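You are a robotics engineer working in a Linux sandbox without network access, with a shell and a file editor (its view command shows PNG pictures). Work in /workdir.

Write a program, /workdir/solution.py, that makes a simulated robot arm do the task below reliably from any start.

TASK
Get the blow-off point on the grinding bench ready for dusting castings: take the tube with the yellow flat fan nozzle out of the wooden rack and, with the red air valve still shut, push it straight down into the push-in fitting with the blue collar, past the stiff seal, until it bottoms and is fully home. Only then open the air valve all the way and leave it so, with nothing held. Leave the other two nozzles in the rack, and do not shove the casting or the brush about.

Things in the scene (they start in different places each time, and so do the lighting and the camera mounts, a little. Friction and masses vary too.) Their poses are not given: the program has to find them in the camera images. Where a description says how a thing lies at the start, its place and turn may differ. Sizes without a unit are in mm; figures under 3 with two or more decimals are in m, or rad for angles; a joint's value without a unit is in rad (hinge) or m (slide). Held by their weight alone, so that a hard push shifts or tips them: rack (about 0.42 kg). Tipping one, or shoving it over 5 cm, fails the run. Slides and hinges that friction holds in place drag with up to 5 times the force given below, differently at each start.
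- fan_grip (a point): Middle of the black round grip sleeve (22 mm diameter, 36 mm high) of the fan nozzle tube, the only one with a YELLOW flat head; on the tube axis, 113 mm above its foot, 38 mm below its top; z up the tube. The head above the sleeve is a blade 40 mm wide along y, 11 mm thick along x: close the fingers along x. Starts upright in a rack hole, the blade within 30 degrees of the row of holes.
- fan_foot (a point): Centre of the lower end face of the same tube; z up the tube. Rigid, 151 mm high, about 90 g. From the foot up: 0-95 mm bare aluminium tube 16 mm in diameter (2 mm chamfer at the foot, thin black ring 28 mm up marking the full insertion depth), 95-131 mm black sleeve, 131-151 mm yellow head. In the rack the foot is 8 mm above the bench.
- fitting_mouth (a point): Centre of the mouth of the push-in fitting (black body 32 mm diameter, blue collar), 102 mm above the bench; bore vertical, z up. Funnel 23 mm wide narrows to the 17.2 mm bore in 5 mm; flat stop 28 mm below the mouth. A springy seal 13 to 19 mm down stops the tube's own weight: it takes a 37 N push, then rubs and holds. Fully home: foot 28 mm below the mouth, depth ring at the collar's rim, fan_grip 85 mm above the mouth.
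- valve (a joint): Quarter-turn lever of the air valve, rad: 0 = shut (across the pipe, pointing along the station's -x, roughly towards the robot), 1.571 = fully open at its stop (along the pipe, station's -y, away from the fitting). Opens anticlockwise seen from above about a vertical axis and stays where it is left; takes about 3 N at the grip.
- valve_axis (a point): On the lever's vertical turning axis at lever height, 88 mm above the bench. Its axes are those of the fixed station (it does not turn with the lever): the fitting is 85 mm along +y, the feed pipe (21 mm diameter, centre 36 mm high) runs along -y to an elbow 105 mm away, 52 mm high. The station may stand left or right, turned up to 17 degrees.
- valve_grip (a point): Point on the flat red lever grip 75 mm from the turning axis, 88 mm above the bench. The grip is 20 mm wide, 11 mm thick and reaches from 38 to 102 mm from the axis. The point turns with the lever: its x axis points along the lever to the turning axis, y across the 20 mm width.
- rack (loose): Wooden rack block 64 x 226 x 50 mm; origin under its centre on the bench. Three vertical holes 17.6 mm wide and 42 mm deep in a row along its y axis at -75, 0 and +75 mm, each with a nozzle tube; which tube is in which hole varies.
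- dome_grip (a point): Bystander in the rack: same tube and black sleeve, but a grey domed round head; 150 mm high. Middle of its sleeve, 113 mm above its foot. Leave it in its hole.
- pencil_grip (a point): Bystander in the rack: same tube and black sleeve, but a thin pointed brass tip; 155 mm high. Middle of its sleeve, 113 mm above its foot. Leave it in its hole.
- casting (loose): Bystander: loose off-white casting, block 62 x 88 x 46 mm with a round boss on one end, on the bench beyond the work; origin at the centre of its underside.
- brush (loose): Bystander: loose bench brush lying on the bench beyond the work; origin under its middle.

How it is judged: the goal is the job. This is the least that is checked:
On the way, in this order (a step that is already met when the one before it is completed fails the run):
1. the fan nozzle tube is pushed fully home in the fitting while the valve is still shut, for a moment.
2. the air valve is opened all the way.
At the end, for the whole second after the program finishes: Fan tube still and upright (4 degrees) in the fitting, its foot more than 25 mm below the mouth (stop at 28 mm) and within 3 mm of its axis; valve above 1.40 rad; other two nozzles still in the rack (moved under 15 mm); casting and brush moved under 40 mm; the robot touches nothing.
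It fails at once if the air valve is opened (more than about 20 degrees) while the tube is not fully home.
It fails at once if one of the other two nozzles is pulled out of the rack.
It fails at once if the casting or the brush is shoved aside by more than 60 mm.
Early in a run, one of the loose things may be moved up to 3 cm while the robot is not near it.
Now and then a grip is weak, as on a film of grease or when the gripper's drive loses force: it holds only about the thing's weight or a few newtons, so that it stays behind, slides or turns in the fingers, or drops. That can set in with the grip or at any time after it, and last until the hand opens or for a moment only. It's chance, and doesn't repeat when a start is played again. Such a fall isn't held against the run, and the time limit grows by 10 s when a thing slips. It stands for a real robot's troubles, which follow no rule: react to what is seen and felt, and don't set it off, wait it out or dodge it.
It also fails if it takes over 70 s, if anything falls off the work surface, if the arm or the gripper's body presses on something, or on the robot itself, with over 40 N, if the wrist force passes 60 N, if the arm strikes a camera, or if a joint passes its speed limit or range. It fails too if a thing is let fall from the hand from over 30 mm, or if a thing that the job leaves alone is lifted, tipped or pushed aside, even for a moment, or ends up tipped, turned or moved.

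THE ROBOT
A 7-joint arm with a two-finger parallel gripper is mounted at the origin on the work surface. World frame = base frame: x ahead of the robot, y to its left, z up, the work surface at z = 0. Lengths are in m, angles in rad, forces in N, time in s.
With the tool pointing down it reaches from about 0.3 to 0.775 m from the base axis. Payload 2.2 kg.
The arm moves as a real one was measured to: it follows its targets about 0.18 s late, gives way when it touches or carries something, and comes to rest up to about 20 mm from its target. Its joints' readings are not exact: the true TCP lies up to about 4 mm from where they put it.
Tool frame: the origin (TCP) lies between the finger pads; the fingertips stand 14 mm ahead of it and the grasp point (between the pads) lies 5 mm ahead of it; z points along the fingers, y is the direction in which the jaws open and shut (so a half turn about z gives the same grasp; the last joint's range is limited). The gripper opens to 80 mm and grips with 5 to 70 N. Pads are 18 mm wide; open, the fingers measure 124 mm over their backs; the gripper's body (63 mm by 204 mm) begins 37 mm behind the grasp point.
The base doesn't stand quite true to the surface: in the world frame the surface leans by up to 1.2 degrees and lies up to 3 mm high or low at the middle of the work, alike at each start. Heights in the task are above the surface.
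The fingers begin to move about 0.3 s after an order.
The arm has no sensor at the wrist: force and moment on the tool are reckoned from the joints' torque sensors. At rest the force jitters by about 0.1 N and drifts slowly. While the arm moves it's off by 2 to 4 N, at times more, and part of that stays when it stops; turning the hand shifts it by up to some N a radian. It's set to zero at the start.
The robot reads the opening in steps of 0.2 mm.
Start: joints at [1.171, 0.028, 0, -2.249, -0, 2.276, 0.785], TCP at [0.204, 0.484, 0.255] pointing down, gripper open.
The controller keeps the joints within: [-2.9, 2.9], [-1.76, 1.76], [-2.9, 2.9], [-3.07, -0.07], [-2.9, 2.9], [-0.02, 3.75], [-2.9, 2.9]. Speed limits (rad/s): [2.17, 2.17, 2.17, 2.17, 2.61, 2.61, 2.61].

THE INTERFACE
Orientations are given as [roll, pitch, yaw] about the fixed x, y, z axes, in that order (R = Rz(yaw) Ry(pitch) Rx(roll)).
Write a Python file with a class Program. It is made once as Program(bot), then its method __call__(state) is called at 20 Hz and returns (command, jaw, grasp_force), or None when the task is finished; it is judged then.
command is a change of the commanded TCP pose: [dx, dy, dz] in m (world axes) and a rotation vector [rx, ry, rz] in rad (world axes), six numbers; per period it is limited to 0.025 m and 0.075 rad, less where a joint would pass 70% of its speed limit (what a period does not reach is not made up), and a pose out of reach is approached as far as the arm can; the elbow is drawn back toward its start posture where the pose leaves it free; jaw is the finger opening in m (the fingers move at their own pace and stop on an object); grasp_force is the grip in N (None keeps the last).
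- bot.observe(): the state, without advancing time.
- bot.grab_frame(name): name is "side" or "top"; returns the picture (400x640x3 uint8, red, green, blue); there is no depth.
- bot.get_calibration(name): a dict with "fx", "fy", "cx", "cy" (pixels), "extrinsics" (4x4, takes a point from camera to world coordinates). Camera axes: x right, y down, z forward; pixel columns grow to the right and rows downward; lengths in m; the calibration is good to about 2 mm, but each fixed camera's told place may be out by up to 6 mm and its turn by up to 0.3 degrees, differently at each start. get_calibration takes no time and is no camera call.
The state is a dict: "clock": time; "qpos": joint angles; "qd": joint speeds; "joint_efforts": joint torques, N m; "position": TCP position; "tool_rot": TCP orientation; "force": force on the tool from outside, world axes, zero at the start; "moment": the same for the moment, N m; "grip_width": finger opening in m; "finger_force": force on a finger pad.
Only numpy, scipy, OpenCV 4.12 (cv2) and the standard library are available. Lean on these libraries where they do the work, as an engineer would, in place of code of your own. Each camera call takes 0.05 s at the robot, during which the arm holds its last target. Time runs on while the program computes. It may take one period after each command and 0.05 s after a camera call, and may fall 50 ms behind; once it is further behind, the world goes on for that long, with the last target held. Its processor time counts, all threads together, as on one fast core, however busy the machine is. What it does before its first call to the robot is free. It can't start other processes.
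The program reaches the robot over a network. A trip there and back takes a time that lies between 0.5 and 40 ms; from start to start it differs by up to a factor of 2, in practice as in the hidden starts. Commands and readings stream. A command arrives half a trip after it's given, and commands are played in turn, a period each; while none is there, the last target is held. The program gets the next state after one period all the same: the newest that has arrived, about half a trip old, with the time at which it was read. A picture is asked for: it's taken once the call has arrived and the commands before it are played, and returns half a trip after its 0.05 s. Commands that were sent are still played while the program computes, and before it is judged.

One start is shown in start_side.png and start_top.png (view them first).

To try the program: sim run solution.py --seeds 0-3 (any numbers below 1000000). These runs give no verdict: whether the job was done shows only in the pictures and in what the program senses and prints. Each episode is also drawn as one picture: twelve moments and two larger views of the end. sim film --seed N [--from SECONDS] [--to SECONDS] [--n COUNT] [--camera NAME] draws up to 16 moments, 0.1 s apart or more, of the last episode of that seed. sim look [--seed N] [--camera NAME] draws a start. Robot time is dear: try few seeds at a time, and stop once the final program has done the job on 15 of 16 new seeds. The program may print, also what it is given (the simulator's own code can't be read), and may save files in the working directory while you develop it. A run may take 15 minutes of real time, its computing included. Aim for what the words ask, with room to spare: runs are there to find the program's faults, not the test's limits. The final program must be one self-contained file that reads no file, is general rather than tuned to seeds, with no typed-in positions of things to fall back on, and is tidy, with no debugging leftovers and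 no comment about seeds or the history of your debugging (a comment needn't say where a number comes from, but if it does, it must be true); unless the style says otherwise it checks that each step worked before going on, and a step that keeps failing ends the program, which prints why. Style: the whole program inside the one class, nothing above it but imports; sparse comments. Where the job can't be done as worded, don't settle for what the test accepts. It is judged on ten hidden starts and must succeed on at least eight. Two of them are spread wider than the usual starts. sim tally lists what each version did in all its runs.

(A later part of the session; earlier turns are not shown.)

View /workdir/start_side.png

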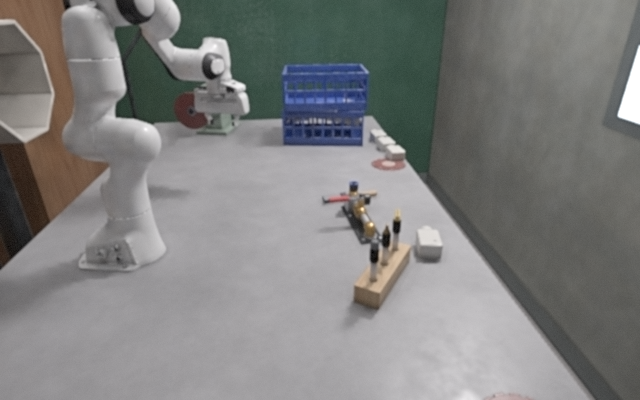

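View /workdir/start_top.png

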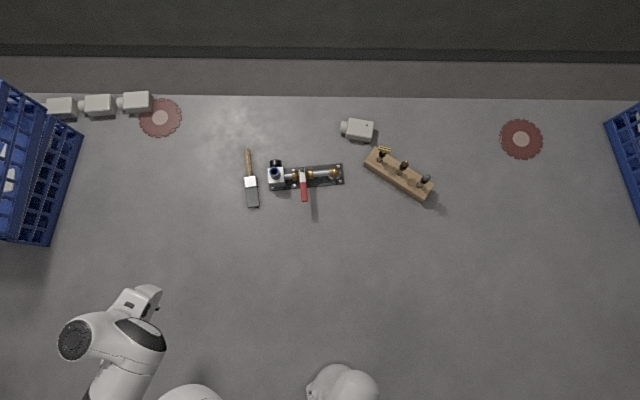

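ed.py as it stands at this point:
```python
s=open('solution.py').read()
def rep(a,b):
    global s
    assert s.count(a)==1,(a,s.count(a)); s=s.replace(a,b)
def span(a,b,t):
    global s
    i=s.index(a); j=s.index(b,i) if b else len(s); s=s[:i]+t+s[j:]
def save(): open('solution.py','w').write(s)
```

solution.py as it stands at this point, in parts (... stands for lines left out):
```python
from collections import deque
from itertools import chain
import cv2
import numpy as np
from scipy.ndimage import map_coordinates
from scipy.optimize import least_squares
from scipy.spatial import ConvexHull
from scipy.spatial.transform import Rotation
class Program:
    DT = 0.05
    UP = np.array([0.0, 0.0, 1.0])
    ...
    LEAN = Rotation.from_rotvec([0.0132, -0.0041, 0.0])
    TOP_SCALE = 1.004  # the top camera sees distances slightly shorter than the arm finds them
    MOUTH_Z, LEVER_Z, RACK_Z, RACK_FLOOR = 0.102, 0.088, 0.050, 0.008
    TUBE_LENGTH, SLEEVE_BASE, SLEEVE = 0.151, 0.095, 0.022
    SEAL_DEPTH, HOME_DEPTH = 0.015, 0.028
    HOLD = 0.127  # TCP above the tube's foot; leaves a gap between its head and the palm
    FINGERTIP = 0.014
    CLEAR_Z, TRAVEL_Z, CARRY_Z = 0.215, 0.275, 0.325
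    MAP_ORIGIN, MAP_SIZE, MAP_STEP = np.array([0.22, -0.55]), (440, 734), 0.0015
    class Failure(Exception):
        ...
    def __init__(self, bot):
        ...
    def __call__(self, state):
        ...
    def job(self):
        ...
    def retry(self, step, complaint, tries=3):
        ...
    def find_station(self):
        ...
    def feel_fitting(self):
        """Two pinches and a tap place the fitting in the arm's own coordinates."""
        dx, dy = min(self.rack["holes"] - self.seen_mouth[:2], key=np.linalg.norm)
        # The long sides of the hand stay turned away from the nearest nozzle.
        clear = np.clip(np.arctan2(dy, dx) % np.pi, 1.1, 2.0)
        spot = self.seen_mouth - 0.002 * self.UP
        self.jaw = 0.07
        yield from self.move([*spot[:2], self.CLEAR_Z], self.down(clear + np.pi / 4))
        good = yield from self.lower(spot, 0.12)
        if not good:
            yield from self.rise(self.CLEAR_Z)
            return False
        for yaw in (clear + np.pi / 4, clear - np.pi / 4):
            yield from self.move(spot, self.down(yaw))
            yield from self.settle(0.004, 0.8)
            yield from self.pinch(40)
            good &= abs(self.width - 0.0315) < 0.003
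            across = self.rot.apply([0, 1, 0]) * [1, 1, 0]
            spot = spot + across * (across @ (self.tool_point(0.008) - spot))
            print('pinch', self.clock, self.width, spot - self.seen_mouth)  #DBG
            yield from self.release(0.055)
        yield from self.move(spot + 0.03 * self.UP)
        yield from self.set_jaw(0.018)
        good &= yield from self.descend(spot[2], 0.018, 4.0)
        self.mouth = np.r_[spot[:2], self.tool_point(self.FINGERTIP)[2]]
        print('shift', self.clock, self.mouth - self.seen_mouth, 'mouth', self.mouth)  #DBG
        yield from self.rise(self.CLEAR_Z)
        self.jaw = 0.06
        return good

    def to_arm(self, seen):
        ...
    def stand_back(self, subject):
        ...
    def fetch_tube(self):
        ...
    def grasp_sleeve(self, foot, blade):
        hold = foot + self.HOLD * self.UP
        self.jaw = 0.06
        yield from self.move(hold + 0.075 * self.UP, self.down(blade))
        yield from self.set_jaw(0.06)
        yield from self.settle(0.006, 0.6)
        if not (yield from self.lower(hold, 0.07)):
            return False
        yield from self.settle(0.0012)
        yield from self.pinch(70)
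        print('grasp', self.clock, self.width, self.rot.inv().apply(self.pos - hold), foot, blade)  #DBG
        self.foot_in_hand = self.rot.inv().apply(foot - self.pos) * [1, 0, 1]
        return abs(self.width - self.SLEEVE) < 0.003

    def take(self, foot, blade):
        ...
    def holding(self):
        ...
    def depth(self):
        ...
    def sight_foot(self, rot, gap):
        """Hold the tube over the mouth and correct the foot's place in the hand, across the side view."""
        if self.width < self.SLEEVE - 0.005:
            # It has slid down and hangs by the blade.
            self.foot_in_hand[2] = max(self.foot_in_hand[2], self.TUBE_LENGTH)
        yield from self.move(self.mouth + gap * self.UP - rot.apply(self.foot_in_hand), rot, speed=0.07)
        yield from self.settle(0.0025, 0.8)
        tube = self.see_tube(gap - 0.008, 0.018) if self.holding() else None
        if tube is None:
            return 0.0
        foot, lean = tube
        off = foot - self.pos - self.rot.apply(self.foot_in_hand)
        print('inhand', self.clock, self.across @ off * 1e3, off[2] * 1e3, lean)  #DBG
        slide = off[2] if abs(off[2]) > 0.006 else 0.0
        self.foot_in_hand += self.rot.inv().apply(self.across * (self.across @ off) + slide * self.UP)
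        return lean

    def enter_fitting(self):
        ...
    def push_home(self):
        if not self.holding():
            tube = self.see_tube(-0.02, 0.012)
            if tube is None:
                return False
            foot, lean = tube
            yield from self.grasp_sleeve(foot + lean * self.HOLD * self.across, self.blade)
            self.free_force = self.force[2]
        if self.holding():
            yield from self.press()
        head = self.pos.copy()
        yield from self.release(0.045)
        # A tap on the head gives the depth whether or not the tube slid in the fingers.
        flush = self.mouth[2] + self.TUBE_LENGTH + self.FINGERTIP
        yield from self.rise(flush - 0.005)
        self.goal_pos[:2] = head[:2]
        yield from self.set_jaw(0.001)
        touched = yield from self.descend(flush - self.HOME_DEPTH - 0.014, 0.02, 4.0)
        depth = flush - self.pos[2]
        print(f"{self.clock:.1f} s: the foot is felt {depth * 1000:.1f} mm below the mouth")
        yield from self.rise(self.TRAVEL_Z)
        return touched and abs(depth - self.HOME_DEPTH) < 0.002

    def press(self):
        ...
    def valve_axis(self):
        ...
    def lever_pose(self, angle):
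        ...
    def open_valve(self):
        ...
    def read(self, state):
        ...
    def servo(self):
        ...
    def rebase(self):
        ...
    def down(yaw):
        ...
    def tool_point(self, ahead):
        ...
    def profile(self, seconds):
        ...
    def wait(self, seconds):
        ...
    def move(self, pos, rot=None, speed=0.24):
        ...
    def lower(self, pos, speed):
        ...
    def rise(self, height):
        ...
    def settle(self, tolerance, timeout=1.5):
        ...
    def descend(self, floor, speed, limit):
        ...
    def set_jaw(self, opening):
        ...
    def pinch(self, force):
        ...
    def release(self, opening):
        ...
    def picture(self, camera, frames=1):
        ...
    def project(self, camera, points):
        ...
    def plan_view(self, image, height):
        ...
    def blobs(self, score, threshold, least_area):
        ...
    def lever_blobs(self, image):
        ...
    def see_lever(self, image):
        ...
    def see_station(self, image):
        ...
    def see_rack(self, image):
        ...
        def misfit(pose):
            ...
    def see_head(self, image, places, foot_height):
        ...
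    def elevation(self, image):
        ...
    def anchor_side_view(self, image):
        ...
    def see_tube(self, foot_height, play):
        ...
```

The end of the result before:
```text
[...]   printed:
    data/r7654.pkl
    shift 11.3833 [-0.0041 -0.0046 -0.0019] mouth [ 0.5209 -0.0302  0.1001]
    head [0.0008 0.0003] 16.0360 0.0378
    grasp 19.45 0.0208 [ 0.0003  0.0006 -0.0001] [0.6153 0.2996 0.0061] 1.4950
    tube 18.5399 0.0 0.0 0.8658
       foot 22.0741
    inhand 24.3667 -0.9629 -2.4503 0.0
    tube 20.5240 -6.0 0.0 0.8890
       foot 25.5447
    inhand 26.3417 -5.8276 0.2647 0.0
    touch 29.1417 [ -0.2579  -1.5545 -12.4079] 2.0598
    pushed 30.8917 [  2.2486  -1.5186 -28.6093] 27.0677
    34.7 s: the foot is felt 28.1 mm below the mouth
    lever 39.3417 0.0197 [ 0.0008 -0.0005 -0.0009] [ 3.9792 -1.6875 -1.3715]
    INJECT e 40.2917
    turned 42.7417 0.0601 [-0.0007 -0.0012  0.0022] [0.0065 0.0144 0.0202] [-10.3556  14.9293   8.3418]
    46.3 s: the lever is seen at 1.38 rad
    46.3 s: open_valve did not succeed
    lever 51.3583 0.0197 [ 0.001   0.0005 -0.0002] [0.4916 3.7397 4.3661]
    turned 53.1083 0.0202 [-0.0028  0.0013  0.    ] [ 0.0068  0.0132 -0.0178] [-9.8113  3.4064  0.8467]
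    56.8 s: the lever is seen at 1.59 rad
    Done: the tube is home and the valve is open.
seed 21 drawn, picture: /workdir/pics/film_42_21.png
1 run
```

```bash
cd /workdir; cat > edit10.py <<'E'
from ed import *
rep('''slide * self.UP)
''','''slide * self.UP)
        self.foot_in_hand[2] = max(self.foot_in_hand[2], self.HOLD)
''')
rep('''        self.goal_pos[:2] = head[:2]
        yield from self.set_jaw(0.001)
''','''        self.jaw = 0.001
        yield from self.move([*head[:2], self.goal_pos[2]], self.down(self.blade))
        yield from self.set_jaw(0.001)
''')
rep('''        self.jaw = 0.06
        return good''','''        return good''')
rep("hold + 0.075 * self.UP","hold + 0.07 * self.UP")
save()
E
python3 edit10.py; cat > exp.py <<'E'

_B2=Program
class Program(_B2):
    def enter_fitting(s):
        yield from super().enter_fitting()
        yield from s.release(.05)
        return False
E
cat solution.py devtail.py exp.py > dev.py; sim run dev.py --seeds 22 | sed -E "s/([0-9]\.[0-9]{4})[0-9]+/\1/g" | grep -vE "pinch|anchor"; cp solution.py sol_dbg.py; sed -i '/#DBG/d' solution.py; cat solution.py
```

```text
seed 22: ran (42.48 s)
  peaks (forces smoothed over 0.04 s; joint_speed as a share of its limit): {'wrist_N': 6.77, 'joint_speed': 0.56}
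  printed:
    data/r4850.pkl
    shift 10.85 [ 0.0023 -0.0001 -0.002 ] mouth [0.553  0.3804 0.1   ]
    head [-0.0007  0.0012] 24.1788 0.0411
    grasp 18.9833 0.0208 [-0.0001  0.0006 -0.0003] [ 0.5485 -0.0371  0.006 ] 2.1553
    tube 14.4151 0.0 0.0 0.4595
       foot 27.9244
    inhand 24.3083 -1.2657 2.3491 0.0
    tube 12.4259 0.0 0.0 0.4072
       foot 24.3236
    inhand 26.2917 -0.2173 -0.6399 0.0
    touch 29.0417 [  1.8697  -1.0359 -12.5427] 4.2059
    30.3 s: fetch_tube did not succeed
    33.5 s: fetch_tube did not succeed
    37.3 s: fetch_tube did not succeed
    41.0 s: fetch_tube did not succeed
    Stopped: the tube could not be brought into the fitting
seed 22 drawn, picture: /workdir/pics/film_43_22.png
1 run
from collections import deque
from itertools import chain

import cv2
import numpy as np
from scipy.ndimage import map_coordinates
from scipy.optimize import least_squares
from scipy.spatial import ConvexHull
from scipy.spatial.transform import Rotation


class Program:
    DT = 0.05
    UP = np.array([0.0, 0.0, 1.0])
    # Lean of the bench under the base, measured by touch. All poses below are square to the bench.
    LEAN = Rotation.from_rotvec([0.0132, -0.0041, 0.0])
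    TOP_SCALE = 1.004  # the top camera sees distances slightly shorter than the arm finds them
    MOUTH_Z, LEVER_Z, RACK_Z, RACK_FLOOR = 0.102, 0.088, 0.050, 0.008
    TUBE_LENGTH, SLEEVE_BASE, SLEEVE = 0.151, 0.095, 0.022
    SEAL_DEPTH, HOME_DEPTH = 0.015, 0.028
    HOLD = 0.127  # TCP above the tube's foot; leaves a gap between its head and the palm
    FINGERTIP = 0.014
    CLEAR_Z, TRAVEL_Z, CARRY_Z = 0.215, 0.275, 0.325
    MAP_ORIGIN, MAP_SIZE, MAP_STEP = np.array([0.22, -0.55]), (440, 734), 0.0015

    class Failure(Exception):
        pass

    def __init__(self, bot):
        self.bot = bot
        self.cameras = {name: dict(bot.get_calibration(name)) for name in ("top", "side")}
        for cal in self.cameras.values():
            pose = self.LEAN.inv().as_matrix() @ np.asarray(cal["extrinsics"])[:3]
            cal["axes"], cal["eye"] = pose[:, :3], pose[:, 3]
        self.read(bot.observe())
        self.goal_pos, self.goal_rot = self.pos.copy(), self.rot
        self.sent_pos, self.sent_rot = self.pos.copy(), self.rot
        self.recent = deque([(self.pos.copy(), self.rot)] * 7, maxlen=7)
        self.trim = np.zeros(6)
        self.stiff = np.ones(6)
        self.jaw, self.grip = 0.08, 40.0
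        self.lever = 0.0
        self.script = self.job()

    def __call__(self, state):
        self.read(state)
        try:
            next(self.script)
        except StopIteration:
            return None
        except self.Failure as reason:
            print("Stopped:", reason)
            return None
        return self.servo(), self.jaw, self.grip

    def job(self):
        yield from self.retry(self.find_station, "the fitting and the valve lever were not seen")
        empty_fitting = self.picture("side", 2)
        yield from self.retry(self.feel_fitting, "the fitting could not be found by touch")
        self.anchor_side_view(empty_fitting)
        yield from self.retry(self.fetch_tube, "the tube could not be brought into the fitting", 4)
        yield from self.retry(self.push_home, "the tube would not go fully home, so the valve stays shut")
        yield from self.retry(self.open_valve, "the valve would not open all the way")
        print("Done: the tube is home and the valve is open.")

    def retry(self, step, complaint, tries=3):
        for _ in range(tries):
            if (yield from step()):
                return
            print(f"{self.clock:.1f} s: {step.__name__} did not succeed")
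        raise self.Failure(complaint)

    def find_station(self):
        yield
        image = self.picture("top", 2)
        station, self.rack = self.see_station(image), self.see_rack(image)
        if station is None or self.rack is None:
            return False
        self.seen_mouth, self.heading = station
        return True

    def feel_fitting(self):
        """Two pinches and a tap place the fitting in the arm's own coordinates."""
        dx, dy = min(self.rack["holes"] - self.seen_mouth[:2], key=np.linalg.norm)
        # The long sides of the hand stay turned away from the nearest nozzle.
        clear = np.clip(np.arctan2(dy, dx) % np.pi, 1.1, 2.0)
        spot = self.seen_mouth - 0.002 * self.UP
        self.jaw = 0.07
        yield from self.move([*spot[:2], self.CLEAR_Z], self.down(clear + np.pi / 4))
        good = yield from self.lower(spot, 0.12)
        if not good:
            yield from self.rise(self.CLEAR_Z)
            return False
        for yaw in (clear + np.pi / 4, clear - np.pi / 4):
            yield from self.move(spot, self.down(yaw))
            yield from self.settle(0.004, 0.8)
            yield from self.pinch(40)
            good &= abs(self.width - 0.0315) < 0.003
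            across = self.rot.apply([0, 1, 0]) * [1, 1, 0]
            spot = spot + across * (across @ (self.tool_point(0.008) - spot))
            yield from self.release(0.055)
        yield from self.move(spot + 0.03 * self.UP)
        yield from self.set_jaw(0.018)
        good &= yield from self.descend(spot[2], 0.018, 4.0)
        self.mouth = np.r_[spot[:2], self.tool_point(self.FINGERTIP)[2]]
        yield from self.rise(self.CLEAR_Z)
        return good

    def to_arm(self, seen):
        return self.mouth + (seen - self.seen_mouth) * [self.TOP_SCALE, self.TOP_SCALE, 1]

    def stand_back(self, subject):
        """Swing the arm out of the cameras' view of the subject."""
        bearing = np.arctan2(subject[1], subject[0])
        bearing -= np.copysign(0.95, bearing)
        yield from self.move([0.39 * np.cos(bearing), 0.39 * np.sin(bearing), self.TRAVEL_Z], self.down(1.0))

    def fetch_tube(self):
        yield from self.stand_back(self.rack["holes"][1])
        image = self.picture("top", 2)
        self.rack = self.see_rack(image) or self.rack
        head = self.see_head(image, self.rack["holes"], self.RACK_FLOOR)
        if head is None:
            # It may have slipped from the hand into the bore.
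            yield from self.stand_back(self.mouth)
            head = self.see_head(self.picture("top", 2), [self.seen_mouth[:2]], self.MOUTH_Z - self.SEAL_DEPTH)
            if head is not None:
                self.blade = (head[1] + np.pi / 2) % np.pi - np.pi / 2
            return head is not None
        hole, blade = head
        if (yield from self.take(self.to_arm(np.r_[hole, self.RACK_FLOOR]), blade)):
            self.blade = np.arctan2(self.across[1], self.across[0])
            if (yield from self.enter_fitting()):
                return True
        if self.holding():
            raise self.Failure("the tube is in the hand but its foot does not find the bore")
        yield from self.rise(self.TRAVEL_Z)
        return False

    def grasp_sleeve(self, foot, blade):
        hold = foot + self.HOLD * self.UP
        self.jaw = 0.06
        yield from self.move(hold + 0.07 * self.UP, self.down(blade))
        yield from self.set_jaw(0.06)
        yield from self.settle(0.006, 0.6)
        if not (yield from self.lower(hold, 0.07)):
            return False
        yield from self.settle(0.0012)
        yield from self.pinch(70)
        self.foot_in_hand = self.rot.inv().apply(foot - self.pos) * [1, 0, 1]
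        return abs(self.width - self.SLEEVE) < 0.003

    def take(self, foot, blade):
        held = yield from self.grasp_sleeve(foot, blade)
        start = self.pos[2]
        if held:
            self.rebase()
            for _ in self.move(self.pos + 0.05 * self.UP, speed=0.07):
                # The sleeve has left the pads with the foot still low in its hole.
                if self.width < self.SLEEVE - 0.005 and self.pos[2] - start < 0.04:
                    held = False
                    break
                yield
        if not held:
            yield from self.release(0.06)
            return False
        yield from self.move([*self.goal_pos[:2], self.CARRY_Z])
        return self.holding()

    def holding(self):
        return self.jaw == 0 and self.width > 0.007

    def depth(self):
        return self.mouth[2] - self.pos[2] - self.rot.apply(self.foot_in_hand)[2]

    def sight_foot(self, rot, gap):
        """Hold the tube over the mouth and correct the foot's place in the hand, across the side view."""
        if self.width < self.SLEEVE - 0.005:
            # It has slid down and hangs by the blade.
            self.foot_in_hand[2] = max(self.foot_in_hand[2], self.TUBE_LENGTH)
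        yield from self.move(self.mouth + gap * self.UP - rot.apply(self.foot_in_hand), rot, speed=0.07)
        yield from self.settle(0.0025, 0.8)
        tube = self.see_tube(gap - 0.008, 0.018) if self.holding() else None
        if tube is None:
            return 0.0
        foot, lean = tube
        off = foot - self.pos - self.rot.apply(self.foot_in_hand)
        slide = off[2] if abs(off[2]) > 0.006 else 0.0
        self.foot_in_hand += self.rot.inv().apply(self.across * (self.across @ off) + slide * self.UP)
        self.foot_in_hand[2] = max(self.foot_in_hand[2], self.HOLD)
        return lean

    def enter_fitting(self):
        rot, turned = self.down(self.blade), self.down(self.blade + np.pi / 2)
        yield from self.move([*self.mouth[:2], self.goal_pos[2]], turned)
        gap = 0.025
        yield from self.sight_foot(turned, gap)
        for nudge in 0.004 * np.array([[0, 0, 0], [0, -1, 0], [0, 1, 0], [0, 0, 0], [1, -1, 0], [-1, 0, 0]]):
            if self.holding():
                lean = yield from self.sight_foot(rot, gap)
                if abs(lean) > 0.025:
                    rot = Rotation.from_rotvec(lean * np.cross(self.across, self.UP)) * rot
            if not self.holding():
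                return False
            entry = self.mouth + nudge - rot.apply(self.foot_in_hand)
            yield from self.move(entry + 0.007 * self.UP, rot, speed=0.04)
            yield from self.settle(0.0012, 1.0)
            self.free_force = self.force[2]
            # Only a light push while the foot may be on the rim; in the funnel the arm lets itself be led.
            while self.holding() and self.depth() < 0.012 and self.goal_pos[2] > entry[2] - 0.035:
                led = self.depth() > 0.0025
                if self.force[2] - self.free_force > (18 if led else 6):
                    break
                if led:
                    self.goal_pos[:2] += 0.2 * (self.pos - self.goal_pos)[:2]
                    self.stiff[:2] = 0
                self.goal_pos[2] -= 0.018 * self.DT
                yield
            if self.holding() and self.depth() >= 0.012:
                return True
            gap = 0.014
            yield from self.rise(entry[2] + gap)
        return False

    def push_home(self):
        if not self.holding():
            tube = self.see_tube(-0.02, 0.012)
            if tube is None:
                return False
            foot, lean = tube
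            yield from self.grasp_sleeve(foot + lean * self.HOLD * self.across, self.blade)
            self.free_force = self.force[2]
        if self.holding():
            yield from self.press()
        head = self.pos.copy()
        yield from self.release(0.045)
        # A tap on the head gives the depth whether or not the tube slid in the fingers.
        flush = self.mouth[2] + self.TUBE_LENGTH + self.FINGERTIP
        yield from self.rise(flush - 0.005)
        self.jaw = 0.001
        yield from self.move([*head[:2], self.goal_pos[2]], self.down(self.blade))
        yield from self.set_jaw(0.001)
        touched = yield from self.descend(flush - self.HOME_DEPTH - 0.014, 0.02, 4.0)
        depth = flush - self.pos[2]
        print(f"{self.clock:.1f} s: the foot is felt {depth * 1000:.1f} mm below the mouth")
        yield from self.rise(self.TRAVEL_Z)
        return touched and abs(depth - self.HOME_DEPTH) < 0.002

    def press(self):
        """Ramp up the push until the tube rests on something past the seal, then ease off."""
        self.rebase()
        self.stiff[2] = 0
        idle_trim = self.trim * [1, 1, 0, 1, 1, 1]
        depths = deque(maxlen=4)
        for _ in self.wait(5.0):
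            push = self.force[2] - self.free_force
            depths.append(self.depth())
            # Past the seal the push is kept low: a tube that has slid would bear on the palm.
            through = depths[-1] > self.HOME_DEPTH - 0.005
            if through and push > 27 and np.ptp(depths) < 0.0006:
                break
            self.goal_pos[2] -= np.clip(((33 if through else 48) - push) * 0.00022, -0.003, 0.0018)
            yield
        self.stiff[:] = 0
        low, loaded_trim, top = self.goal_pos[2], self.trim, self.pos[2]
        for share in self.profile(0.5):
            self.goal_pos[2] = low + share * (top - low)
            self.trim = loaded_trim + share * (idle_trim - loaded_trim)
            yield

    def valve_axis(self):
        return self.mouth + Rotation.from_euler("z", self.heading).apply([0, -0.085, self.LEVER_Z - self.MOUTH_Z])

    def lever_pose(self, angle):
        yaw = self.heading + angle
        return self.valve_axis() + Rotation.from_euler("z", yaw).apply([-0.070, 0, 0.006]), self.down(yaw)

    def open_valve(self):
        start = self.lever
        pos, rot = self.lever_pose(start)
        self.jaw = 0.05
        yield from self.move([*pos[:2], self.TRAVEL_Z], rot)
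        yield from self.settle(0.006, 0.6)
        if (yield from self.lower(pos, 0.14)):
            yield from self.settle(0.003, 1.0)
            yield from self.pinch(40)
        if self.holding():
            self.rebase()
            self.stiff[2:] = 0.3
            zero = self.force.copy()
            # Aim a little past the stop: the arm gives way there.
            sweep = np.pi / 2 + 0.07 - start
            for share in np.r_[self.profile(0.6 + 1.2 * sweep), np.ones(16)]:
                if np.linalg.norm(self.force - zero) > 38:
                    break
                self.goal_pos, self.goal_rot = self.lever_pose(start + share * sweep)
                yield
            self.trim[:] = 0
        yield from self.release(0.05)
        yield from self.rise(self.TRAVEL_Z)
        yield from self.stand_back(self.valve_axis())
        angle = self.see_lever(self.picture("top"))
        if angle is None:
            raise self.Failure("the valve lever cannot be seen, so its position is not confirmed")
        print(f"{self.clock:.1f} s: the lever is seen at {angle:.2f} rad")
        self.lever = np.clip(angle, 0, np.pi / 2)
        return angle > 1.49

    # Motion

    def read(self, state):
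        self.clock = state["clock"]
        self.pos = self.LEAN.inv().apply(np.array(state["position"]))
        self.rot = self.LEAN.inv() * Rotation.from_euler("xyz", state["tool_rot"])
        self.force = np.array(state["force"])
        self.width = state["grip_width"]

    def servo(self):
        self.recent.append((self.goal_pos.copy(), self.goal_rot))
        due_pos = np.mean([pos for pos, _ in list(self.recent)[:5]], axis=0)
        due_rot = self.recent[2][1]
        error = np.r_[due_pos - self.pos, (due_rot * self.rot.inv()).as_rotvec()]
        limit = np.repeat([0.006, 0.03], 3)
        # Lag along a fast move is no error to be trimmed out.
        velocity = (self.recent[-1][0] - self.recent[0][0]) / (6 * self.DT) * self.stiff[:3]
        along = np.outer(velocity, velocity) / (velocity @ velocity + 0.04 ** 2)
        error[:3] -= along @ (error[:3] + self.trim[:3])
        error = np.clip(error, -limit, limit) * self.stiff
        # Gentler gains around the base axis, where the arm rings.
        around = np.r_[np.cross(self.UP, self.pos) / np.linalg.norm(self.pos[:2]), 0, 0, 0]
        swing = around * (around @ error)
        self.trim = np.clip(self.trim + self.DT * (5.0 * error - 2.2 * swing), -5 * limit, 5 * limit)
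        offset = self.trim + error - swing
        step = self.goal_pos + offset[:3] - self.sent_pos
        turn = (Rotation.from_rotvec(offset[3:]) * self.goal_rot * self.sent_rot.inv()).as_rotvec()
        step /= max(1.0, np.linalg.norm(step) / 0.025)
        turn /= max(1.0, np.linalg.norm(turn) / 0.075)
        self.sent_pos = self.sent_pos + step
        self.sent_rot = Rotation.from_rotvec(turn) * self.sent_rot
        return self.LEAN.apply([step, turn]).ravel()

    def rebase(self):
        self.goal_pos = self.pos.copy()
        self.recent.extend([(self.pos.copy(), self.goal_rot)] * self.recent.maxlen)
        self.stiff[:] = 1

    @staticmethod
    def down(yaw):
        return Rotation.from_euler("xyz", [np.pi, 0, yaw])

    def tool_point(self, ahead):
        return self.pos + self.rot.apply([0, 0, ahead])

    def profile(self, seconds):
        u = np.linspace(0, 1, int(np.ceil(seconds / self.DT)) + 1)[1:]
        return u * u * (3 - 2 * u)

    def wait(self, seconds):
        for _ in range(round(seconds / self.DT)):
            yield

    def move(self, pos, rot=None, speed=0.24):
        start_pos, start_rot = self.goal_pos.copy(), self.goal_rot
        way = np.asarray(pos) - start_pos
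        turn = np.zeros(3) if rot is None else (rot * start_rot.inv()).as_rotvec()
        length = np.linalg.norm(way)
        swing = np.arctan2(pos[1], pos[0]) - np.arctan2(start_pos[1], start_pos[0])
        angle = max(np.linalg.norm(turn), abs(turn[2] - swing), 1.2 * abs(swing))
        for share in self.profile(max(length / speed, 2.4 * np.sqrt(length), angle / 0.9)):
            self.goal_pos = start_pos + share * way
            self.goal_rot = Rotation.from_rotvec(share * turn) * start_rot
            yield

    def lower(self, pos, speed):
        """Move down, but stop and return False on meeting something."""
        zero = self.force[2]
        for _ in chain(self.move(pos, speed=speed), self.wait(0.2)):
            if self.force[2] - zero > 12:
                return False
            yield
        return True

    def rise(self, height):
        self.rebase()
        self.trim[2] = max(self.trim[2], 0.0)
        yield from self.move([*self.pos[:2], max(height, self.pos[2])])

    def settle(self, tolerance, timeout=1.5):
        calm = 0
        for _ in self.wait(timeout):
            off = max(np.linalg.norm(self.pos - self.goal_pos), 0.1 * (self.rot * self.goal_rot.inv()).magnitude())
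            calm = calm + 1 if off < tolerance else 0
            if calm == 3:
                return
            yield

    def descend(self, floor, speed, limit):
        zero = self.force[2]
        while self.goal_pos[2] > floor:
            if self.force[2] - zero > limit:
                return True
            self.goal_pos[2] -= speed * self.DT
            yield
        return False

    def set_jaw(self, opening):
        self.jaw = opening
        for _ in self.wait(1.5):
            if abs(self.width - opening) < 0.004:
                return
            yield

    def pinch(self, force):
        self.jaw, self.grip = 0.0, force
        yield from self.wait(0.35)
        self.stiff[:2] = 0
        widths = deque(maxlen=6)
        for _ in self.wait(2.0):
            widths.append(self.width)
            if len(widths) == widths.maxlen and np.ptp(widths) < 0.0003:
                return
            yield

    def release(self, opening):
        self.rebase()
        yield from self.set_jaw(opening)

    # Vision

    def picture(self, camera, frames=1):
        image = np.mean([self.bot.grab_frame(camera) for _ in range(frames)], axis=0, dtype=np.float32)
        x, y = np.meshgrid(np.linspace(0.35, 0.75, 20), np.linspace(-0.45, 0.45, 40))
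        u, v = self.project(camera, np.dstack([x, y, 0 * x])).round().astype(int).T
        bench = image[v.clip(0, image.shape[0] - 1), u.clip(0, image.shape[1] - 1)]
        return image * (120 / np.median(bench, axis=(0, 1)))

    def project(self, camera, points):
        cal = self.cameras[camera]
        local = (points - cal["eye"]) @ cal["axes"]
        return local[..., :2] / local[..., 2:] * [cal["fx"], cal["fy"]] + [cal["cx"], cal["cy"]]

    def plan_view(self, image, height):
        cells = np.float32([[0, 0], [1, 0], [1, 1], [0, 1]]) * np.float32(self.MAP_SIZE)
        pixels = self.project("top", np.c_[self.MAP_ORIGIN + cells * self.MAP_STEP, np.full(4, height)])
        warp = cv2.getPerspectiveTransform(np.float32(pixels), cells)
        return cv2.split(cv2.warpPerspective(image, warp, self.MAP_SIZE))

    def blobs(self, score, threshold, least_area):
        count, labels, stats, _ = cv2.connectedComponentsWithStats(np.uint8(score > threshold))
        found = []
        for label in range(1, count):
            left, top, width, height, cells = stats[label]
            if cells * self.MAP_STEP ** 2 < least_area:
                continue
            box = np.s_[top:top + height, left:left + width]
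            mask = np.uint8(labels[box] == label)
            m = cv2.moments(np.minimum(score[box] - threshold, threshold / 2) * mask)
            outline = cv2.findContours(mask, cv2.RETR_EXTERNAL, cv2.CHAIN_APPROX_NONE)[0][0][:, 0]
            sides = np.array(cv2.minAreaRect(outline)[1]) * self.MAP_STEP
            found.append({
                "centre": self.MAP_ORIGIN + self.MAP_STEP * (np.array([m["m10"], m["m01"]]) / m["m00"] + [left, top]),
                "angle": 0.5 * np.arctan2(2 * m["mu11"], m["mu20"] - m["mu02"]) % np.pi,
                "outline": self.MAP_ORIGIN + self.MAP_STEP * (outline + [left, top]),
                "length": sides.max(), "width": sides.min(), "peak": (score[box] * mask).max()})
        return found

    def lever_blobs(self, image):
        r, g, b = self.plan_view(image, self.LEVER_Z + 0.002)
        return [blob for blob in self.blobs(r - g - abs(g - b), 28, 6e-4)
                if 0.045 < blob["length"] < 0.085 and blob["width"] < 0.035]

    def see_lever(self, image):
        axis = (self.valve_axis() - self.mouth + self.seen_mouth)[:2]
        for lever in self.lever_blobs(image):
            dx, dy = axis - lever["centre"]
            if abs(np.hypot(dx, dy) - 0.070) < 0.015:
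                return np.arctan2(dy, dx) - self.heading
        return None

    def see_station(self, image):
        r, g, b = self.plan_view(image, self.MOUTH_Z - 0.002)
        collars = [blob for blob in self.blobs(b - (r + g) / 2, 12, 2e-4) if blob["length"] < 0.05]
        for lever in self.lever_blobs(image):
            for collar in collars:
                dx, dy = collar["centre"] - lever["centre"]
                if abs(np.hypot(dx, dy) - np.hypot(0.070, 0.085)) < 0.012:
                    return np.r_[collar["centre"], self.MOUTH_Z], np.arctan2(dy, dx) - np.arctan2(0.085, 0.070)
        return None

    def see_rack(self, image):
        r, g, b = self.plan_view(image, self.RACK_Z)
        warmth = (r - b) / cv2.GaussianBlur(g + 20, (0, 0), 2.5)
        warmth = cv2.morphologyEx(warmth, cv2.MORPH_OPEN, cv2.getStructuringElement(cv2.MORPH_ELLIPSE, (9, 9)))
        core = cv2.blur(warmth, (25, 25))
        cores = [blob for blob in self.blobs(core, 0.17, 0.005) if 0.18 < blob["length"] and blob["width"] > 0.04]
        if not cores:
            return None
        rough = max(cores, key=lambda blob: cv2.contourArea(np.float32(blob["outline"])))
        inside = np.zeros(warmth.shape, np.uint8)
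        cv2.fillPoly(inside, [np.int32((rough["outline"] - self.MAP_ORIGIN) / self.MAP_STEP)], 1)
        level = np.percentile(warmth[inside > 0], 60) / 2
        edge = min(self.blobs(warmth, level, 0.005), key=lambda blob: np.linalg.norm(blob["centre"] - rough["centre"]))["outline"]
        eye = self.cameras["top"]["eye"]
        corners = np.array([[1, 1, 0], [1, -1, 0], [-1, -1, 0], [-1, 1, 0]]) * [0.113, 0.032, 0]

        def misfit(pose):
            top = Rotation.from_euler("z", pose[2]).apply(corners)[:, :2] + pose[:2]
            bottom = top + (eye[:2] - top) * self.RACK_Z / eye[2]
            sides = ConvexHull(np.r_[top, bottom]).equations
            return (edge @ sides[:, :2].T + sides[:, 2]).max(axis=1) - pose[3]

        fit = least_squares(misfit, [*rough["centre"], rough["angle"], 0], loss="soft_l1", f_scale=0.001)
        fit = least_squares(misfit, fit.x, loss="cauchy", f_scale=0.001)
        row = np.array([np.cos(fit.x[2]), np.sin(fit.x[2])])
        return {"holes": fit.x[:2] + np.outer([-0.075, 0, 0.075], row),
                "hue": np.median((g - b)[inside > 0]) / np.median((r - g)[inside > 0])}

    def see_head(self, image, places, foot_height):
        """Which of the places has the yellow head standing over it, and the blade's angle."""
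        r, g, b = self.plan_view(image, foot_height + self.TUBE_LENGTH - 0.007)
        heads = self.blobs(g - b - self.rack["hue"] * (r - g), 9, 1.5e-4)
        for head in sorted(heads, key=lambda blob: -blob["peak"] * blob["length"]):
            for place in places:
                if np.linalg.norm(place - head["centre"]) < 0.018 and head["length"] > 0.024:
                    return place, head["angle"]
        return None

    def elevation(self, image):
        """The side picture on an upright plane through the mouth: 1 mm cells, mouth at row and column 40."""
        s, h = np.meshgrid(np.arange(-40, 41) * 0.001, np.arange(-40, 191) * 0.001)
        points = self.mouth + self.side_shift + s[..., None] * self.across + h[..., None] * self.UP
        return cv2.remap(image, np.float32(self.project("side", points)), None, cv2.INTER_LINEAR)

    def anchor_side_view(self, image):
        """Tie the side camera to the touched mouth by way of the blue collar."""
        across = np.cross(self.mouth - self.cameras["side"]["eye"], self.UP)
        self.across, self.side_shift = across / np.linalg.norm(across), np.zeros(3)
        r, g, b = cv2.split(self.elevation(image))
        blue = np.maximum(b - (r + g) / 2, 0)
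        spot = (cv2.GaussianBlur(blue, (0, 0), 7, sigmaY=4) - cv2.GaussianBlur(blue, (0, 0), 12, sigmaY=8))[20:61, 20:61]
        _, strength, _, (column, row) = cv2.minMaxLoc(spot)
        if strength < 2:
            raise self.Failure("the side camera does not see the blue collar")
        self.side_shift = 0.001 * ((column - 20) * self.across + (row - 20 + 4.5) * self.UP)
        self.backdrop = self.elevation(image)

    def see_tube(self, foot_height, play):
        """Foot and lean of a tube over the mouth, its foot within play of the expected height."""
        view = self.elevation(self.picture("side", 2))
        self.read(self.bot.observe())
        edges = [np.linalg.norm(cv2.blur(np.gradient(picture, axis=1), (1, 9)), axis=2)
                 for picture in (view, view - self.backdrop)]
        edges = np.sqrt(np.minimum(*edges))
        change = np.sqrt(np.linalg.norm(cv2.blur(view - self.backdrop, (3, 9)), axis=2))
        beside = np.maximum(np.roll(change, 14, axis=1), np.roll(change, -14, axis=1))
        stripe = np.roll(edges, 8, axis=1) + np.roll(edges, -8, axis=1) + cv2.blur(change, (11, 1)) - beside

        foot, play = round(foot_height * 1000), round(play * 1000)
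        # Up the tube, brightness falls where the black sleeve begins.
        lowest = foot + 85 - play
        shade = cv2.GaussianBlur(view.mean(axis=2), (19, 1), 5)[40 + lowest:40 + foot + 99 + play]
        fall = np.log((shade[:-10] + 10) / (shade[10:] + 10))
        rows = np.arange(max(foot + 8, 10), foot + 98, 2)
        span = 18 if foot > 0 else 1
        low, lean = np.mgrid[-span:span + 0.1:0.5, -0.2:0.201:0.01].reshape(2, -1)
        columns = 40 + low[:, None] + lean[:, None] * (rows - foot)
        score = map_coordinates(stripe, np.broadcast_arrays(40 + rows, columns), order=1).mean(axis=1)
        score += 12 * map_coordinates(fall.max(axis=0), [columns[:, -1]], order=1) - 12 * abs(lean)
        best = score.argmax()
        low, lean, column = low[best], lean[best], round(columns[best, -1])
        edge = fall[:, column].argmax()
        if score[best] < 4 or fall[edge, column] < 0.15:
            return None
        step = shade[edge:edge + 11, column]
        height = lowest + edge - 0.5 + np.sum((step - step[-1]) / (step[0] - step[-1]))
        # Seen from above, the sleeve's near rim appears lower than its centre.
        sight = self.cameras["side"]["eye"] - self.mouth - 0.001 * height * self.UP
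        height += 11 * sight[2] / np.linalg.norm(sight[:2]) - 1000 * self.SLEEVE_BASE
        return self.mouth + 0.001 * ((low + lean * (height - foot)) * self.across + height * self.UP), lean
```

View /workdir/pics/film_43_22.png

```bash
cd /workdir; cat > t8.py <<'E'
import cv2,numpy as np,pickle,glob
np.set_printoptions(precision=3, suppress=True, linewidth=160, legacy='1.25')
from solution import Program
for f in sorted(glob.glob('data/r????.pkl')):
    d=pickle.load(open(f,'rb'))
    class B:
        def observe(s): return d['log'][0]
        def get_calibration(s,n): return d['cal'][n]
        def grab_frame(s,n): return im
    p=Program(B()); tops=[x[2] for x in d['frames'] if x[0]=='top']
    im=tops[0]; I=p.picture('top'); p.rack=p.see_rack(I); m,h=p.see_station(I)
    im=tops[-1]; I=p.picture('top'); r,g,b=p.plan_view(I,.231)
    print(f,round(p.rack['hue'],2),'rack:',p.see_head(I,p.rack['holes'],.008),[(x['centre']-m[:2],round(x['peak']),round(x['length'],3)) for x in p.blobs(g-b-p.rack['hue']*(r-g),9,1.5e-4) if np.linalg.norm(x['centre']-m[:2])<.06])
E
python3 t8.py
```

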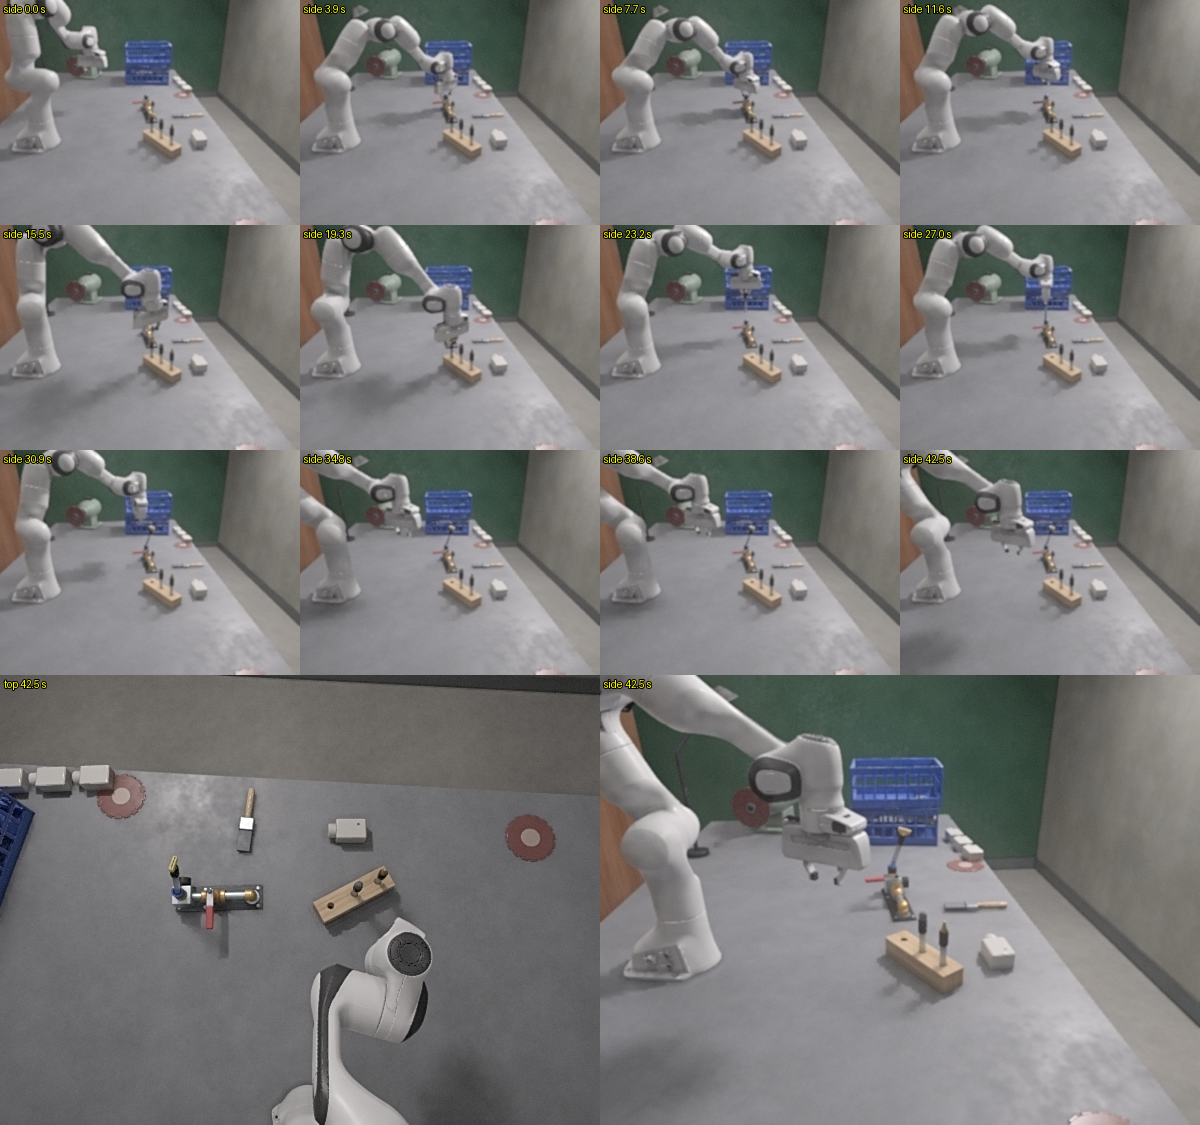

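```text
data/r1092.pkl 0.8 rack: None [(array([-0.049, -0.017]), 15, 0.018), (array([-0.001,  0.004]), 36, 0.046)]
data/r1537.pkl 1.12 rack: None [(array([-0.   , -0.007]), 32, 0.042)]
data/r1607.pkl 0.93 rack: None [(array([-0.003, -0.   ]), 22, 0.042)]
data/r2290.pkl 0.89 rack: None [(array([-0.001, -0.013]), 30, 0.044)]
data/r2611.pkl 1.13 rack: None [(array([-0.   ,  0.002]), 43, 0.046)]
data/r3336.pkl 0.93 rack: None [(array([ 0.003, -0.008]), 23, 0.037)]
data/r3706.pkl 0.99 rack: None [(array([-0.003, -0.   ]), 33, 0.045)]
data/r3906.pkl 1.45 rack: None [(array([-0.001, -0.005]), 38, 0.044)]
data/r4254.pkl 1.21 rack: None [(array([ 0.004, -0.009]), 24, 0.04)]
data/r4850.pkl 1.34 rack: None [(array([ 0.038, -0.023]), 28, 0.042)]
data/r5724.pkl 1.18 rack: None [(array([-0.002,  0.002]), 27, 0.04)]
data/r7164.pkl 0.9 rack: None [(array([-0.001,  0.002]), 29, 0.04)]
data/r7504.pkl 1.26 rack: None [(array([-0.001, -0.005]), 26, 0.04)]
data/r7587.pkl 1.16 rack: None [(array([-0.005, -0.008]), 32, 0.045)]
data/r7654.pkl 0.95 rack: None [(array([-0.001,  0.003]), 19, 0.036)]
data/r7777.pkl 1.12 rack: (array([ 0.608, -0.268]), 1.3738450401620623) []
data/r8004.pkl 0.84 rack: None [(array([-0.002, -0.01 ]), 20, 0.038)]
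data/r8640.pkl 0.92 rack: None [(array([ 0.001, -0.001]), 23, 0.036)]
data/r8749.pkl 0.94 rack: None [(array([ 0.003, -0.006]), 23, 0.038)]
data/r8936.pkl 0.9 rack: None [(array([-0.003, -0.006]), 34, 0.044)]
```

```bash
cd /workdir; cat > edit11.py <<'E'
from ed import *
span("    def fetch_tube","        if self.holding():\n            raise",'''    def look_at_fitting(self):
        yield from self.stand_back(self.mouth)
        foot_height = self.MOUTH_Z - (self.SEAL_DEPTH + self.HOME_DEPTH) / 2
        return self.see_head(self.picture("top", 2), self.seen_mouth[None, :2], foot_height, 0.06)

    def fetch_tube(self):
        yield from self.stand_back(self.rack["holes"][1])
        image = self.picture("top", 2)
        self.rack = self.see_rack(image) or self.rack
        head = self.see_head(image, self.rack["holes"], self.RACK_FLOOR, 0.018)
        if head is None:
            # It may have slipped from the hand into the bore.
            if (yield from self.look_at_fitting()):
                return True
            print("The fan tube is seen standing neither in the rack nor in the fitting.")
            return False
        hole = min(self.rack["holes"], key=lambda hole: np.linalg.norm(hole - head["centre"]))
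        if (yield from self.take(self.to_arm(np.r_[hole, self.RACK_FLOOR]), self.down(head["angle"]))):
            if (yield from self.enter_fitting()):
                return True
''')
span("    def grasp_sleeve","        yield from self.set_jaw(0.06)",'''    def grasp_sleeve(self, foot, rot):
        hold = foot - rot.apply([0, 0, self.HOLD])
        self.jaw = 0.06
        yield from self.move(hold - rot.apply([0, 0, 0.07]), rot)
''')
rep('''    def take(self, foot, blade):
        held = yield from self.grasp_sleeve(foot, blade)''','''    def take(self, foot, rot):
        held = yield from self.grasp_sleeve(foot, rot)''')
rep('''        yield from self.move([*self.goal_pos[:2], self.CARRY_Z])
''','''        # Near full stretch the arm has to draw in a little as it rises.
        reach = np.linalg.norm(self.goal_pos[:2])
        drawn_in = self.goal_pos[:2] * (1 - np.clip(reach - 0.72, 0, 0.035) / reach)
        yield from self.move([*drawn_in, self.CARRY_Z])
''')
rep('''        rot, turned = self.down(self.blade)''','''        self.blade = np.arctan2(self.across[1], self.across[0])
        rot, turned = self.down(self.blade)''')
span("    def push_home","        if self.holding():\n            yield from self.press",'''    def regrasp(self):
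        """Take hold of the tube as it leans in the fitting and swing it upright."""
        head = yield from self.look_at_fitting()
        if head is None:
            return False
        self.blade = (head["angle"] + 1.0) % np.pi - 1.0
        pivot = self.mouth - 0.008 * self.UP
        arm = self.HOLD - self.felt_depth + 0.008
        aside = np.r_[head["centre"] - self.seen_mouth[:2], 0]
        tilt = np.cross(self.UP, aside) / (self.TUBE_LENGTH - self.felt_depth)
        rot = Rotation.from_rotvec(tilt) * self.down(self.blade)
        yield from self.rise(self.CARRY_Z)
        if not (yield from self.grasp_sleeve(pivot + rot.apply([0, 0, self.HOLD - arm]), rot)):
            yield from self.release(0.06)
            yield from self.rise(self.CARRY_Z)
            return False
        self.rebase()
        for share in self.profile(1.8):
            self.goal_rot = Rotation.from_rotvec((1 - share) * tilt) * self.down(self.blade)
            self.goal_pos = pivot - self.goal_rot.apply([0, 0, arm])
            yield
        yield from self.settle(0.002, 0.6)
        self.free_force = self.force[2]
        return True

    def push_home(self):
        if not self.holding() and not (yield from self.regrasp()):
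            return False
''')
rep('''        yield from self.rise(self.TRAVEL_Z)
        return touched and''','''        if touched and depth < self.HOME_DEPTH + 0.004:
            self.felt_depth = np.clip(depth, self.SEAL_DEPTH, self.HOME_DEPTH)
        yield from self.rise(self.TRAVEL_Z)
        return touched and''')
rep('''        print(f"{self.clock:.1f} s: the foot is felt {depth * 1000:.1f} mm below the mouth")
        if touched and depth < self.HOME_DEPTH + 0.004:
''','''        if touched and depth < self.HOME_DEPTH + 0.004:
            print(f"{self.clock:.1f} s: the foot is felt {depth * 1000:.1f} mm below the mouth")
''')
rep("        self.lever = 0.0\n","        self.lever, self.felt_depth = 0.0, self.SEAL_DEPTH\n")
rep("0.015, 0.028","0.013, 0.028")
span("    def see_head","    def elevation",'''    def see_head(self, image, places, foot_height, radius):
        """The yellow blade of a tube standing at one of the places."""
        r, g, b = self.plan_view(image, foot_height + self.TUBE_LENGTH - 0.007)
        yellow = g - b - self.rack["hue"] * (r - g)  # zero on both the bench and the wood
        heads = [blob for blob in self.blobs(yellow, 9, 1.5e-4)
                 if blob["length"] > 0.024 and np.linalg.norm(places - blob["centre"], axis=1).min() < radius]
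        return max(heads, key=lambda blob: blob["peak"] * blob["length"], default=None)

''')
rep('''        spot = (cv2.GaussianBlur(blue, (0, 0), 7, sigmaY=4) - cv2.GaussianBlur(blue, (0, 0), 12, sigmaY=8))[20:61, 20:61]
        _, strength, _, (column, row) = cv2.minMaxLoc(spot)
        if strength < 2:''','''        blue = cv2.morphologyEx(blue, cv2.MORPH_TOPHAT, np.ones((1, 61), np.uint8))
        spot = cv2.GaussianBlur(blue, (0, 0), 7, sigmaY=4) - cv2.GaussianBlur(blue, (0, 0), 12, sigmaY=8)
        _, strength, _, (column, row) = cv2.minMaxLoc(spot[20:61, 20:61])
        if strength < 1.2:''')
rep("np.array([0.22, -0.55]), (440, 734)","np.array([0.22, -0.6]), (440, 800)")
rep('''        edge = min(self.blobs(warmth, level, 0.005), key=lambda blob: np.linalg.norm(blob["centre"] - rough["centre"]))["outline"]
''','''        edge = min(self.blobs(warmth, level, 0.005),
                   key=lambda blob: np.linalg.norm(blob["centre"] - rough["centre"]))["outline"]
''')
rep("the fitting and the valve lever were not seen","the fitting, the valve lever or the rack was not seen")
rep('''class Program:
''','''class Program:
    """Fits the fan nozzle and opens the air valve. Steps are generators that yield once per period."""

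''')
rep("    def job(self):","    # Task\n\n    def job(self):")
rep('''    def servo(self):
''','''    def servo(self):
        """PI loop that makes the lagging, sticky arm follow the goal pose; self.stiff weights its axes."""
''')
rep('''    def picture(self, camera, frames=1):
''','''    def picture(self, camera, frames=1):
        """Mean of some frames, balanced so that the bench is mid grey."""
''')
save()
E
python3 edit11.py; cat solution.py devtail.py exp.py > dev.py; sim run dev.py --seeds 22-23
```

```text
seed 22: ran (62.86 s)
  peaks (forces smoothed over 0.04 s; joint_speed as a share of its limit): {'wrist_N': 26.98, 'joint_speed': 0.56}
  printed:
    data/r4850.pkl
    30.5 s: fetch_tube did not succeed
    49.2 s: the foot is felt 28.0 mm below the mouth
    61.5 s: the lever is seen at 1.57 rad
    Done: the tube is home and the valve is open.
seed 23: ran (61.71 s)
  peaks (forces smoothed over 0.04 s; joint_speed as a share of its limit): {'wrist_N': 28.93, 'joint_speed': 0.53}
  printed:
    data/r5243.pkl
    30.5 s: fetch_tube did not succeed
    48.5 s: the foot is felt 27.5 mm below the mouth
    60.3 s: the lever is seen at 1.58 rad
    Done: the tube is home and the valve is open.
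seed 22 drawn, picture: /workdir/pics/film_45_22.png
seed 23 drawn, picture: /workdir/pics/film_45_23.png
2 run
```

```bash
cd /workdir; grep -c DBG solution.py; sim run solution.py --seeds 100-107
```

```text
0
seed 100: ran (49.56 s)
  peaks (forces smoothed over 0.04 s; joint_speed as a share of its limit): {'wrist_N': 30.98, 'joint_speed': 0.53}
  printed:
    36.0 s: the foot is felt 28.0 mm below the mouth
    48.2 s: the lever is seen at 1.58 rad
    Done: the tube is home and the valve is open.
seed 101: ran (47.17 s)
  peaks (forces smoothed over 0.04 s; joint_speed as a share of its limit): {'wrist_N': 27.48, 'joint_speed': 0.52}
  printed:
    34.5 s: the foot is felt 28.1 mm below the mouth
    45.8 s: the lever is seen at 1.55 rad
    Done: the tube is home and the valve is open.
seed 102: ran (48.44 s)
  peaks (forces smoothed over 0.04 s; joint_speed as a share of its limit): {'wrist_N': 27.59, 'joint_speed': 0.61}
  printed:
    34.9 s: the foot is felt 27.9 mm below the mouth
    47.1 s: the lever is seen at 1.59 rad
    Done: the tube is home and the valve is open.
seed 103: ran (66.53 s)
  peaks (forces smoothed over 0.04 s; joint_speed as a share of its limit): {'wrist_N': 52.53, 'joint_speed': 0.53}
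  printed:
    34.0 s: the foot is felt 20.6 mm below the mouth
    34.5 s: push_home did not succeed
    53.9 s: the foot is felt 27.9 mm below the mouth
    65.2 s: the lever is seen at 1.57 rad
    Done: the tube is home and the valve is open.
seed 104: ran (50.97 s)
  peaks (forces smoothed over 0.04 s; joint_speed as a share of its limit): {'wrist_N': 26.52, 'joint_speed': 0.58}
  printed:
    37.2 s: the foot is felt 27.8 mm below the mouth
    49.6 s: the lever is seen at 1.56 rad
    Done: the tube is home and the valve is open.
seed 105: ran (50.79 s)
  peaks (forces smoothed over 0.04 s; joint_speed as a share of its limit): {'wrist_N': 25.17, 'joint_speed': 0.54}
  printed:
    37.6 s: the foot is felt 28.0 mm below the mouth
    49.4 s: the lever is seen at 1.56 rad
    Done: the tube is home and the valve is open.
seed 106: ran (61.58 s)
  peaks (forces smoothed over 0.04 s; joint_speed as a share of its limit): {'wrist_N': 29.35, 'joint_speed': 0.6}
  printed:
    22.7 s: fetch_tube did not succeed
    48.1 s: the foot is felt 27.7 mm below the mouth
    60.2 s: the lever is seen at 1.57 rad
    Done: the tube is home and the valve is open.
seed 107: ran (49.46 s)
  peaks (forces smoothed over 0.04 s; joint_speed as a share of its limit): {'wrist_N': 24.55, 'joint_speed': 0.58}
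  printed:
    35.7 s: the foot is felt 28.0 mm below the mouth
    48.1 s: the lever is seen at 1.59 rad
    Done: the tube is home and the valve is open.
seed 100 drawn, picture: /workdir/pics/film_53_100.png
seed 101 drawn, picture: /workdir/pics/film_53_101.png
seed 102 drawn, picture: /workdir/pics/film_53_102.png
seed 103 drawn, picture: /workdir/pics/film_53_103.png
seed 104 drawn, picture: /workdir/pics/film_53_104.png
seed 105 drawn, picture: /workdir/pics/film_53_105.png
seed 106 drawn, picture: /workdir/pics/film_53_106.png
seed 107 drawn, picture: /workdir/pics/film_53_107.png
8 run
```

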